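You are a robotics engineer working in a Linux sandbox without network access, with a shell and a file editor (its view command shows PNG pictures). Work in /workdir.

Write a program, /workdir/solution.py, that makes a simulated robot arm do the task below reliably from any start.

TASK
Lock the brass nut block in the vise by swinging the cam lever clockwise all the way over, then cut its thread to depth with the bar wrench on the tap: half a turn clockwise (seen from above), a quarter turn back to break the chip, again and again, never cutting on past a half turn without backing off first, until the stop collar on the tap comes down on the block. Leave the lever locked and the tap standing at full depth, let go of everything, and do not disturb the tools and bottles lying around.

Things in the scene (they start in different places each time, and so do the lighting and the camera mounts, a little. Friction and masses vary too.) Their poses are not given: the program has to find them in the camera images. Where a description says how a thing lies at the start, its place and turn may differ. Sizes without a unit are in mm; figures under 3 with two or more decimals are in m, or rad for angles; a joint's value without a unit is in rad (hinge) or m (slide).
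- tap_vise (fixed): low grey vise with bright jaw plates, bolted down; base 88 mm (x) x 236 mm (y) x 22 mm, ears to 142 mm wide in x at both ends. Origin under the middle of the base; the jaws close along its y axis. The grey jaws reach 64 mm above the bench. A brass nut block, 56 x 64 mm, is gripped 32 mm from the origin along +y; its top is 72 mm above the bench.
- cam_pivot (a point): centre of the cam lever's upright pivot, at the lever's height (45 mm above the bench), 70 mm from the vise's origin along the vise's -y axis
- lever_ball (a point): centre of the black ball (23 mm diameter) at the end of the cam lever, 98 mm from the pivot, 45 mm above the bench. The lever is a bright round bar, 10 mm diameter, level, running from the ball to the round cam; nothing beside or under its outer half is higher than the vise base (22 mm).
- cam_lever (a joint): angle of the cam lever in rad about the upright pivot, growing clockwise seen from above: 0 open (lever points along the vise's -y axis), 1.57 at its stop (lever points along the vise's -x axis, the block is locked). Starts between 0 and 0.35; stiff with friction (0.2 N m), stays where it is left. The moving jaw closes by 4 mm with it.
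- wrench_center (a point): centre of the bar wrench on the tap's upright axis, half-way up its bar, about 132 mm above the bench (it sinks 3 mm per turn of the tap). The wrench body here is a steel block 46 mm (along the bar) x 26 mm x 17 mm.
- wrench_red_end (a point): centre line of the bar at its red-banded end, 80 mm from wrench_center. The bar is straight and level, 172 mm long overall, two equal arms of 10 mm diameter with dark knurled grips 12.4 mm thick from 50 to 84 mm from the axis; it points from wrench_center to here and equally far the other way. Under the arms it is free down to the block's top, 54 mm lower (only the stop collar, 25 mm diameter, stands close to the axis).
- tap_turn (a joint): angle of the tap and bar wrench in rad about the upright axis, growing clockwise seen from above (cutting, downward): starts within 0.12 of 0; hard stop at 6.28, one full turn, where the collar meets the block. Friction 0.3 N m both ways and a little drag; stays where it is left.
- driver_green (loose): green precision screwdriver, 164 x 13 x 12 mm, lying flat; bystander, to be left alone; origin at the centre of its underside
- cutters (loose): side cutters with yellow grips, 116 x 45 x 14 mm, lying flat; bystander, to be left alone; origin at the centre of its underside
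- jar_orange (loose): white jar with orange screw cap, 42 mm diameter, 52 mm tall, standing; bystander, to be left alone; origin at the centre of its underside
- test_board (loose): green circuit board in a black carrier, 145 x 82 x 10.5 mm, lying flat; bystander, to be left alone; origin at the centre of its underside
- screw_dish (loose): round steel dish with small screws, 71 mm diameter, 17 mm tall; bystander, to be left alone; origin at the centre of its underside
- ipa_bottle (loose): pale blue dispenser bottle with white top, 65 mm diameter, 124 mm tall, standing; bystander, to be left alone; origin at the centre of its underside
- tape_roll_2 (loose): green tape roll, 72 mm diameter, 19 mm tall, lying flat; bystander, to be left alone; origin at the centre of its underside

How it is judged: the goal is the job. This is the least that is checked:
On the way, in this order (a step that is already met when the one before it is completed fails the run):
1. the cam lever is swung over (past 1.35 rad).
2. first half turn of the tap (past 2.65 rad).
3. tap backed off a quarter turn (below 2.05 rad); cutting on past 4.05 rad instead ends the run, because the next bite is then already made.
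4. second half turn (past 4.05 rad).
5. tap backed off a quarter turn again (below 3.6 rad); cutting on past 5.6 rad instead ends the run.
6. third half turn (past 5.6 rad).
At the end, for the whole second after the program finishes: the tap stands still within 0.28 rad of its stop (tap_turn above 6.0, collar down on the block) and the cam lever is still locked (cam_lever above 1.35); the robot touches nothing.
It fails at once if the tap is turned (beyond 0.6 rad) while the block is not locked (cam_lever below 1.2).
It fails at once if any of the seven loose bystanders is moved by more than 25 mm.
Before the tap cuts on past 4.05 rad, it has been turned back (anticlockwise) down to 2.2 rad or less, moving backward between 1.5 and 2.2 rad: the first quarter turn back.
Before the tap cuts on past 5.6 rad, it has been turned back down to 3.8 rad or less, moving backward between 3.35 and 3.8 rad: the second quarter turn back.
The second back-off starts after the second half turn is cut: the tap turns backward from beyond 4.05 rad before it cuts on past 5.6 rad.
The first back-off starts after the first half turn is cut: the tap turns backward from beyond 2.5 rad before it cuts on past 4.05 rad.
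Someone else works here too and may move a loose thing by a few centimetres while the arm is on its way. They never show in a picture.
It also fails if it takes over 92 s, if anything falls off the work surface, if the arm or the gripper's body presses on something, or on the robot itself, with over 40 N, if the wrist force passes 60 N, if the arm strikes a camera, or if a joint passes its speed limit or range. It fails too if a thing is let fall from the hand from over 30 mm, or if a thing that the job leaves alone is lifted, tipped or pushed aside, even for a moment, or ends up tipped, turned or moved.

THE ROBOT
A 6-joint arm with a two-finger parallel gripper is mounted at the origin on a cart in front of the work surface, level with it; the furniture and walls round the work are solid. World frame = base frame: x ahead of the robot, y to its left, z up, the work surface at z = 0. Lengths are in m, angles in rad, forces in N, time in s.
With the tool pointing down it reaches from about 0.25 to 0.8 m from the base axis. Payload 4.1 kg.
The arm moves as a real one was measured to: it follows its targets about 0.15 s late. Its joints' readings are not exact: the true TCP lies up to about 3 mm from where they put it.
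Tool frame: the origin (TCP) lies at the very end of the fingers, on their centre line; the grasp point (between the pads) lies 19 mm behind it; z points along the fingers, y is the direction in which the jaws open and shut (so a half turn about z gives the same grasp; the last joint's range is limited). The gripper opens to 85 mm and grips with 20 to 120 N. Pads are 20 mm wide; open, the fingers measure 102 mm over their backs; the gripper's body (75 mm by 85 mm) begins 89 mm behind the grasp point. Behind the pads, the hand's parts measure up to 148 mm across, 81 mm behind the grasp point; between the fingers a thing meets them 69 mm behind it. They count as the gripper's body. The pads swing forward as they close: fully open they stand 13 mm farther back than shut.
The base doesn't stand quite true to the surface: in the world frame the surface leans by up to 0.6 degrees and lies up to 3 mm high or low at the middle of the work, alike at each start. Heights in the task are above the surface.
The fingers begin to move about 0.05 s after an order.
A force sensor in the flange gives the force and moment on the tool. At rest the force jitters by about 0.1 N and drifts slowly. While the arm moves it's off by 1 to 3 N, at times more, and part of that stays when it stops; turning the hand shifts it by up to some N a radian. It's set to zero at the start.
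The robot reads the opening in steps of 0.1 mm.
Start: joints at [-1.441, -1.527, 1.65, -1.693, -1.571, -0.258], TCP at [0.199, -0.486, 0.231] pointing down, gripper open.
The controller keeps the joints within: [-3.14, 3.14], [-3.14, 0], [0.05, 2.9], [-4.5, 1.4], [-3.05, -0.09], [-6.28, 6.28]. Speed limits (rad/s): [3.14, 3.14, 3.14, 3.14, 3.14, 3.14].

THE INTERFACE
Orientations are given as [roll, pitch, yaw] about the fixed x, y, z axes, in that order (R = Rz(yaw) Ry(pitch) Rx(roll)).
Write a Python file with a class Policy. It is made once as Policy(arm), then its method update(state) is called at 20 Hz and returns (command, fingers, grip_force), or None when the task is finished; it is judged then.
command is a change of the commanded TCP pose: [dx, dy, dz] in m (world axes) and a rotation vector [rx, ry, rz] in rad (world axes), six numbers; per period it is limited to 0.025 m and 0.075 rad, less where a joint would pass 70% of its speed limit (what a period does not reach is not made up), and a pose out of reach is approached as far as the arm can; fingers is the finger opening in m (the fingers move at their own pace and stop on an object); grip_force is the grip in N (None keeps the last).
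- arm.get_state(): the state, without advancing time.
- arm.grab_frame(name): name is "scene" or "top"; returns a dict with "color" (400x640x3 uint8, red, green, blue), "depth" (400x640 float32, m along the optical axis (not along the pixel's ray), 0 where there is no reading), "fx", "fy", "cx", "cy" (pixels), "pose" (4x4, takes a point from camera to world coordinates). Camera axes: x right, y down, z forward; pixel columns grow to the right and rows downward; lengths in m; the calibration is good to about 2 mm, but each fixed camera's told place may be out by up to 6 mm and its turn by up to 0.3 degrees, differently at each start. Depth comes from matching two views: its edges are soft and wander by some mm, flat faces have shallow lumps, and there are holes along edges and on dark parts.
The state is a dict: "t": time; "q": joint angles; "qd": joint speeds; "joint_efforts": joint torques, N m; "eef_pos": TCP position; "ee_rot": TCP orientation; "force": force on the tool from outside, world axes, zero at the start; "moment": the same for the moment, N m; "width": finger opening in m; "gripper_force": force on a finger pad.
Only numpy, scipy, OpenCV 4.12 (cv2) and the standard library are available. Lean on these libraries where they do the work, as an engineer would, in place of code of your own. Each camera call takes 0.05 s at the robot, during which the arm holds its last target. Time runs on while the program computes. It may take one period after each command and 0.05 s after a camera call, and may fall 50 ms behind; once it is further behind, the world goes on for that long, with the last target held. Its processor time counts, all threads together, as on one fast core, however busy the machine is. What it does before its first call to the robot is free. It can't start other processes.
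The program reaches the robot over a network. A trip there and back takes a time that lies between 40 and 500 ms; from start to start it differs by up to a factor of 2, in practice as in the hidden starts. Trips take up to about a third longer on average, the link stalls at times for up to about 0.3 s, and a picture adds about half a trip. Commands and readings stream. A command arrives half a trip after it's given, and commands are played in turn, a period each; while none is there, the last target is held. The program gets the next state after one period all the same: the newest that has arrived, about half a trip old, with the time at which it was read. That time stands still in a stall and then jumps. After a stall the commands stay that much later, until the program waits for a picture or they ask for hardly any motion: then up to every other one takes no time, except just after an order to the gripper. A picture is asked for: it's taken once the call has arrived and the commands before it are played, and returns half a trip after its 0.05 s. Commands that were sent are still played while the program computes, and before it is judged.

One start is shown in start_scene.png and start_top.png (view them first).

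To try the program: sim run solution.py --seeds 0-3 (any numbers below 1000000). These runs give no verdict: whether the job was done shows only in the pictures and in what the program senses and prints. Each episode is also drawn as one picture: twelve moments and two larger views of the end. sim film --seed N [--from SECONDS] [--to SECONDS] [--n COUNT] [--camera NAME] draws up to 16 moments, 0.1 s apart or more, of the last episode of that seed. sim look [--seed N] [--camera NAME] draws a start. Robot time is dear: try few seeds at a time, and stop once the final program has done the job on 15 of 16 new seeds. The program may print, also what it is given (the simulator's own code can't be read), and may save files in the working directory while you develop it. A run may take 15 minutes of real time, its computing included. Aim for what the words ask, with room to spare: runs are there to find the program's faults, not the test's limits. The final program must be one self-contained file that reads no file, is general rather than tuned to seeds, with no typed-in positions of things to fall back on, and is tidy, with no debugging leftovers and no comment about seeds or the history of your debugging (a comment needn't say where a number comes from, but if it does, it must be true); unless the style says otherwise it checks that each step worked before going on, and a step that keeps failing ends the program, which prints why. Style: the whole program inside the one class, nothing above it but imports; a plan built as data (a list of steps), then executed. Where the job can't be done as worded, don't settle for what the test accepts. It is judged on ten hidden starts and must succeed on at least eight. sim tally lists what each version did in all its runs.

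View /workdir/start_scene.png

View /workdir/start_top.png

```bash
cd /workdir; ls -la; sim --help; sim run --help; sim look --help; sim film --help; nproc; python3 -V
```

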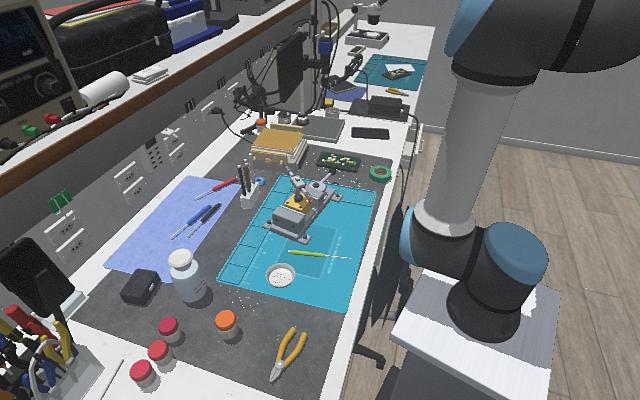

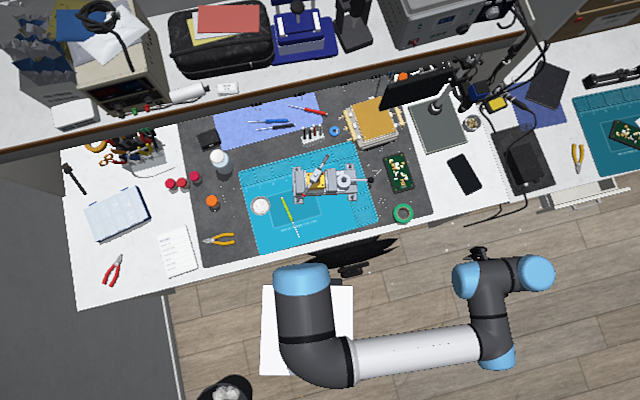

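```text
total 888
drwxr-xr-x  3 agent agent   4096 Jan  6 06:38 .
drwxr-xr-x 23 root  root    4096 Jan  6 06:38 ..
drwxr-xr-x  2 agent agent   4096 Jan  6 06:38 pics
-rw-r--r--  1 agent agent 474683 Jan  1  1970 start_scene.png
-rw-r--r--  1 agent agent 419067 Jan  1  1970 start_top.png
usage: sim [-h] {run,look,film,tally} ...

positional arguments:
  {run,look,film,tally}

options:
  -h, --help            show this help message and exit
usage: sim run [-h] [--seeds SEEDS] [--film] program

positional arguments:
  program

options:
  -h, --help     show this help message and exit
  --seeds SEEDS
  --film
usage: sim look [-h] [--seed SEED] [--camera CAMERA]

options:
  -h, --help       show this help message and exit
  --seed SEED
  --camera CAMERA
usage: sim film [-h] [--seed SEED] [--from START] [--to STOP] [--n N]
                [--camera CAMERA]

options:
  -h, --help       show this help message and exit
  --seed SEED
  --from START
  --to STOP
  --n N
  --camera CAMERA
4
Python 3.13.15
```

```bash
cd /workdir; mkdir -p data; cat > cap.py <<'E'
import numpy as np, pickle, os, time
class Policy:
    def __init__(s, arm):
        s.arm=arm
        st=arm.get_state()
        fr=[]
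        for n in ["top","scene"]*3:
            f=arm.grab_frame(n); f=dict(f); f['name']=n; fr.append(f)
            print(n, arm.get_state()['t'])
        k=len(os.listdir('data'))
        pickle.dump((st,fr),open('data/c%d_%d.pkl'%(time.time_ns()//1000%10**10,os.getpid()),'wb'))
        print(st); print(fr[0]['pose'],fr[1]['pose'],[(f['fx'],f['fy'],f['cx'],f['cy']) for f in fr[:2]])
    def update(s,state): return None
E
sim run cap.py --seeds 0-5; ls -la data pics; python3 -c "import matplotlib; print(matplotlib.__version__)"
```

```text
seed 0: ran (3.59 s)
  peaks (forces smoothed over 0.04 s; joint_speed as a share of its limit): {'wrist_N': 0.03, 'joint_speed': 0.0}
  printed:
    top 0.2667
    scene 0.6667
    top 1.0667
    scene 1.4
    top 1.8083
    scene 2.1917
    {'t': 0.0, 'q': array([-1.441104, -1.527108,  1.649616, -1.6932  , -1.5708  , -0.25812 ]), 'qd': array([ 0.0004463 , -0.0003458 , -0.00149164,  0.00032247, -0.00089391,
           -0.00016348]), 'joint_efforts': array([-3.76164544e-03, -2.46669677e+01, -2.29660519e+01, -2.56688258e+00,
            6.13461160e-04,  1.70668653e-02]), 'eef_pos': array([ 0.19851984, -0.48599868,  0.23115494]), 'ee_rot': array([-3.14156957e+00,  1.01808248e-04, -1.18298400e+00]), 'force': array([0., 0., 0.]), 'moment': array([-4.26964389e-05, -6.00752536e-04,  3.63401457e-04]), 'gripper_force': 0.0, 'width': 0.085412}
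    [[ 0.00258184 -0.98255416  0.18595877  0.22040202]
     [-0.99999437 -0.00213861  0.00258409 -0.02431546]
     [-0.00214131 -0.18596439 -0.98255415  1.39452725]
     [ 0.          0.          0.          1.        ]] [[-0.87052208 -0.30427072  0.38679535  0.06742057]
     [-0.49172143  0.56977015 -0.65846186  0.56899877]
     [-0.02003378 -0.76340115 -0.64561392  0.70766297]
     [ 0.          0.          0.          1.        ]] [(385.8064163019914, 385.8064163019914, 316.9940878656919, 199.77819827921013), (351.44170310298404, 351.44170310298404, 317.690837844523, 199.6447194762508)]
seed 1: ran (2.79 s)
  peaks (forces smoothed over 0.04 s; joint_speed as a share of its limit): {'wrist_N': 0.03, 'joint_speed': 0.0}
  printed:
    top 0.175
    scene 0.4333
    top 0.6917
    scene 0.925
    top 1.175
    scene 1.4333
    {'t': 0.0, 'q': array([-1.441092, -1.527096,  1.649604, -1.693212, -1.5708  , -0.258096]), 'qd': array([-0.00025747,  0.0001503 , -0.00134154,  0.00070367,  0.00106445,
            0.00072451]), 'joint_efforts': array([ 5.53715847e-03, -2.47231975e+01, -2.29448288e+01, -2.56051449e+00,
            4.79980963e-02,  3.98463917e-02]), 'eef_pos': array([ 0.19852681, -0.48600502,  0.23115592]), 'ee_rot': array([-3.14157264e+00,  9.02062690e-05, -1.18299600e+00]), 'force': array([0., 0., 0.]), 'moment': array([0.00696306, 0.00464177, 0.00262376]), 'gripper_force': 0.0, 'width': 0.085412}
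    [[-1.90613884e-02 -9.86638981e-01  1.61802919e-01  2.20168700e-01]
     [-9.99817912e-01  1.89554465e-02 -2.19857055e-03 -3.49857313e-02]
     [-8.97851161e-04 -1.61815364e-01 -9.86820643e-01  1.38999583e+00]
     [ 0.00000000e+00  0.00000000e+00  0.00000000e+00  1.00000000e+00]] [[-0.84232982 -0.34633603  0.412955    0.08359738]
     [-0.53893888  0.54841415 -0.63936437  0.58737146]
     [-0.00503545 -0.76111318 -0.64859955  0.71038071]
     [ 0.          0.          0.          1.        ]] [(385.8064163019914, 385.8064163019914, 316.9940878656919, 199.77819827921013), (351.44170310298404, 351.44170310298404, 317.690837844523, 199.6447194762508)]
seed 2: ran (2.75 s)
  peaks (forces smoothed over 0.04 s; joint_speed as a share of its limit): {'wrist_N': 0.03, 'joint_speed': 0.0}
  printed:
    top 0.2417
    scene 0.4583
    top 0.6833
    scene 0.9333
    top 1.15
    scene 1.3833
    {'t': 0.0, 'q': array([-1.44108 , -1.527096,  1.649604, -1.6932  , -1.570812, -0.258084]), 'qd': array([-0.00038438, -0.0004851 ,  0.00017469,  0.00111322,  0.00057132,
           -0.0009118 ]), 'joint_efforts': array([-3.60760104e-03, -2.47609958e+01, -2.29677277e+01, -2.56773742e+00,
            4.50437538e-03, -3.09737071e-02]), 'eef_pos': array([ 0.19852849, -0.48599944,  0.23115472]), 'ee_rot': array([-3.14158118e+00,  1.04871820e-04, -1.18299600e+00]), 'force': array([0., 0., 0.]), 'moment': array([-0.00010689,  0.00101158,  0.00076283]), 'gripper_force': 0.0, 'width': 0.085412}
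    [[-0.0290106  -0.98300499  0.18127212  0.20650177]
     [-0.99949939  0.0308175   0.00715874 -0.04264043]
     [-0.01262344 -0.18097369 -0.98340692  1.4188596 ]
     [ 0.          0.          0.          1.        ]] [[-8.49755497e-01 -3.43637508e-01  3.99786017e-01  6.27738206e-02]
     [-5.27176553e-01  5.52913425e-01 -6.45268647e-01  5.68660045e-01]
     [ 6.91454014e-04 -7.59078394e-01 -6.50998859e-01  7.16263559e-01]
     [ 0.00000000e+00  0.00000000e+00  0.00000000e+00  1.00000000e+00]] [(385.8064163019914, 385.8064163019914, 316.9940878656919, 199.77819827921013), (351.44170310298404, 351.44170310298404, 317.690837844523, 199.6447194762508)]
seed 3: ran (3.23 s)
  peaks (forces smoothed over 0.04 s; joint_speed as a share of its limit): {'wrist_N': 0.03, 'joint_speed': 0.0}
  printed:
    top 0.225
    scene 0.5667
    top 0.8833
    scene 1.1833
    top 1.4833
    scene 1.825
    {'t': 0.0, 'q': array([-1.441092, -1.527096,  1.649592, -1.6932  , -1.570776, -0.258096]), 'qd': array([-0.00055198,  0.00047939, -0.00036111,  0.0013158 , -0.00024638,
           -0.00067281]), 'joint_efforts': array([-3.94972001e-02, -2.48245007e+01, -2.29773881e+01, -2.51962965e+00,
            2.47392507e-02, -6.23470605e-03]), 'eef_pos': array([ 0.19853423, -0.48600463,  0.23116058]), 'ee_rot': array([-3.14154943e+00,  8.40805070e-05, -1.18299600e+00]), 'force': array([0., 0., 0.]), 'moment': array([-0.00548163,  0.00085857,  0.00417879]), 'gripper_force': 0.0, 'width': 0.085412}
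    [[-0.01234374 -0.98557032  0.1688158   0.22174128]
     [-0.99987961  0.01375342  0.00718361 -0.04304356]
     [-0.00940175 -0.1687068  -0.98562144  1.41374234]
     [ 0.          0.          0.          1.        ]] [[-0.84043456 -0.36253985  0.40278357  0.07233587]
     [-0.54165636  0.53911049 -0.64495602  0.58031688]
     [ 0.01667741 -0.76021361 -0.6494591   0.72055991]
     [ 0.          0.          0.          1.        ]] [(385.8064163019914, 385.8064163019914, 316.9940878656919, 199.77819827921013), (351.44170310298404, 351.44170310298404, 317.690837844523, 199.6447194762508)]
seed 4: ran (3.01 s)
  peaks (forces smoothed over 0.04 s; joint_speed as a share of its limit): {'wrist_N': 0.03, 'joint_speed': 0.0}
  printed:
    top 0.225
    scene 0.4833
    top 0.75
    scene 1.0333
    top 1.275
    scene 1.6333
    {'t': 0.0, 'q': array([-1.441092, -1.527096,  1.649604, -1.693188, -1.570788, -0.258096]), 'qd': array([-1.73842269e-04,  2.11893570e-04, -7.61959163e-04,  2.91759265e-04,
           -5.15056045e-04,  7.86016722e-05]), 'joint_efforts': array([-1.10858140e-02, -2.47942665e+01, -2.29775801e+01, -2.55073261e+00,
           -3.38442451e-02, -2.35505931e-02]), 'eef_pos': array([ 0.19852952, -0.4859972 ,  0.23115352]), 'ee_rot': array([-3.14155491e+00,  1.10348453e-04, -1.18299600e+00]), 'force': array([0., 0., 0.]), 'moment': array([ 0.0009724 , -0.00181871,  0.00851067]), 'gripper_force': 0.0, 'width': 0.085412}
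    [[-0.03247729 -0.98170014  0.18764345  0.22235155]
     [-0.9994715   0.03216115 -0.00472983 -0.03676364]
     [-0.00139155 -0.1876979  -0.98222582  1.38658089]
     [ 0.          0.          0.          1.        ]] [[-0.85103295 -0.34736483  0.39380274  0.07884836]
     [-0.52507828  0.55439055 -0.64571195  0.59107475]
     [ 0.0059771  -0.75629941 -0.65419835  0.73206267]
     [ 0.          0.          0.          1.        ]] [(385.8064163019914, 385.8064163019914, 316.9940878656919, 199.77819827921013), (351.44170310298404, 351.44170310298404, 317.690837844523, 199.6447194762508)]
seed 5: ran (2.79 s)
  peaks (forces smoothed over 0.04 s; joint_speed as a share of its limit): {'wrist_N': 0.03, 'joint_speed': 0.0}
  printed:
    top 0.1167
    scene 0.5167
    top 0.7417
    scene 0.9583
    top 1.2
    scene 1.4333
    {'t': 0.0, 'q': array([-1.441092, -1.527108,  1.649604, -1.693212, -1.570788, -0.25812 ]), 'qd': array([ 0.00021393,  0.00104496, -0.00096865, -0.00016231,  0.00026832,
           -0.00017948]), 'joint_efforts': array([-6.84430904e-03, -2.48728576e+01, -2.30205299e+01, -2.53096860e+00,
           -4.53531666e-02,  1.98781847e-02]), 'eef_pos': array([ 0.19853038, -0.48600373,  0.23116201]), 'ee_rot': array([-3.14156410e+00,  7.55401702e-05, -1.18297200e+00]), 'force': array([0., 0., 0.]), 'moment': array([-0.00819059, -0.00288072, -0.00069877]), 'gripper_force': 0.0, 'width': 0.085412}
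    [[-1.96008429e-02 -9.81000137e-01  1.93014345e-01  1.96834304e-01]
     [-9.99799930e-01  2.00020971e-02  1.30242347e-04 -3.67145145e-02]
     [-3.98845944e-03 -1.92973176e-01 -9.81195926e-01  1.41664374e+00]
     [ 0.00000000e+00  0.00000000e+00  0.00000000e+00  1.00000000e+00]] [[-0.84269288 -0.32779384  0.42710643  0.07432612]
     [-0.5383004   0.52780764 -0.65700211  0.59665259]
     [-0.01006879 -0.78356256 -0.6212313   0.70904   ]
     [ 0.          0.          0.          1.        ]] [(385.8064163019914, 385.8064163019914, 316.9940878656919, 199.77819827921013), (351.44170310298404, 351.44170310298404, 317.690837844523, 199.6447194762508)]
6 run
data:
total 63032
drwxr-xr-x 2 agent agent     4096 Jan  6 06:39 .
drwxr-xr-x 4 agent agent     4096 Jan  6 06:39 ..
-rw-r--r-- 1 agent agent 10754680 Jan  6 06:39 c7569520806_866.pkl
-rw-r--r-- 1 agent agent 10754680 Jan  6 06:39 c7569727577_868.pkl
-rw-r--r-- 1 agent agent 10754680 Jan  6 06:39 c7570350627_865.pkl
-rw-r--r-- 1 agent agent 10754680 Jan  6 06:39 c7570894044_867.pkl
-rw-r--r-- 1 agent agent 10754680 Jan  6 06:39 c7584454224_909.pkl
-rw-r--r-- 1 agent agent 10754680 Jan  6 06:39 c7584815023_906.pkl

pics:
total 8
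drwxr-xr-x 2 agent agent 4096 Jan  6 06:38 .
drwxr-xr-x 4 agent agent 4096 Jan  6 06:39 ..
Traceback (most recent call last):
  File "<string>", line 1, in <module>
    import matplotlib; print(matplotlib.__version__)
    ^^^^^^^^^^^^^^^^^
ModuleNotFoundError: No module named 'matplotlib'
```

```bash
cd /workdir; cat > viz.py <<'E'
import numpy as np, pickle, glob, cv2
def cloud(f):
    d=f['depth']; v,u=np.mgrid[:400,:640]
    P=np.stack([(u-f['cx'])/f['fx']*d,(v-f['cy'])/f['fy']*d,d],-1)
    return P@f['pose'][:3,:3].T+f['pose'][:3,3]
def proj(f,p):
    c=(np.array(p)-f['pose'][:3,3])@f['pose'][:3,:3]
    return np.stack([c[...,0]/c[...,2]*f['fx']+f['cx'],c[...,1]/c[...,2]*f['fy']+f['cy']],-1)
if __name__=='__main__':
  rows=[]
  for fn in sorted(glob.glob('data/c*.pkl')):
    st,fr=pickle.load(open(fn,'rb')); row=[]
    for f in fr[:2]:
        u,v=proj(f,[.5,-.07,.07]).astype(int); h=64
        c=f['color'][v-h:v+h,u-h:u+h,::-1]; z=cloud(f)[v-h:v+h,u-h:u+h,2]; d=f['depth'][v-h:v+h,u-h:u+h]
        zc=cv2.applyColorMap(np.clip((z+.01)/.16*255,0,255).astype(np.uint8),cv2.COLORMAP_TURBO); zc[d==0]=0
        row+=[cv2.resize(c,None,fx=3.6,fy=3.6,interpolation=cv2.INTER_CUBIC),cv2.resize(zc,None,fx=3.6,fy=3.6,interpolation=0)]
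    rows.append(np.hstack(row))
    print(np.abs(fr[0]['depth']-fr[2]['depth'])[150:220,280:380].mean(),np.abs(fr[0]['color'].astype(int)-fr[2]['color']).mean())
  cv2.imwrite('a.png',np.vstack(rows[:3]));cv2.imwrite('b.png',np.vstack(rows[3:6]))
E
python3 viz.py
```

View /workdir/a.png

View /workdir/b.png

```text
0.048976544 0.8732682291666667
0.046878643 0.8771158854166666
0.052582964 0.8613815104166667
0.051835485 0.8495442708333333
0.053785462 0.9045234375
0.058402732 0.8979895833333333
```

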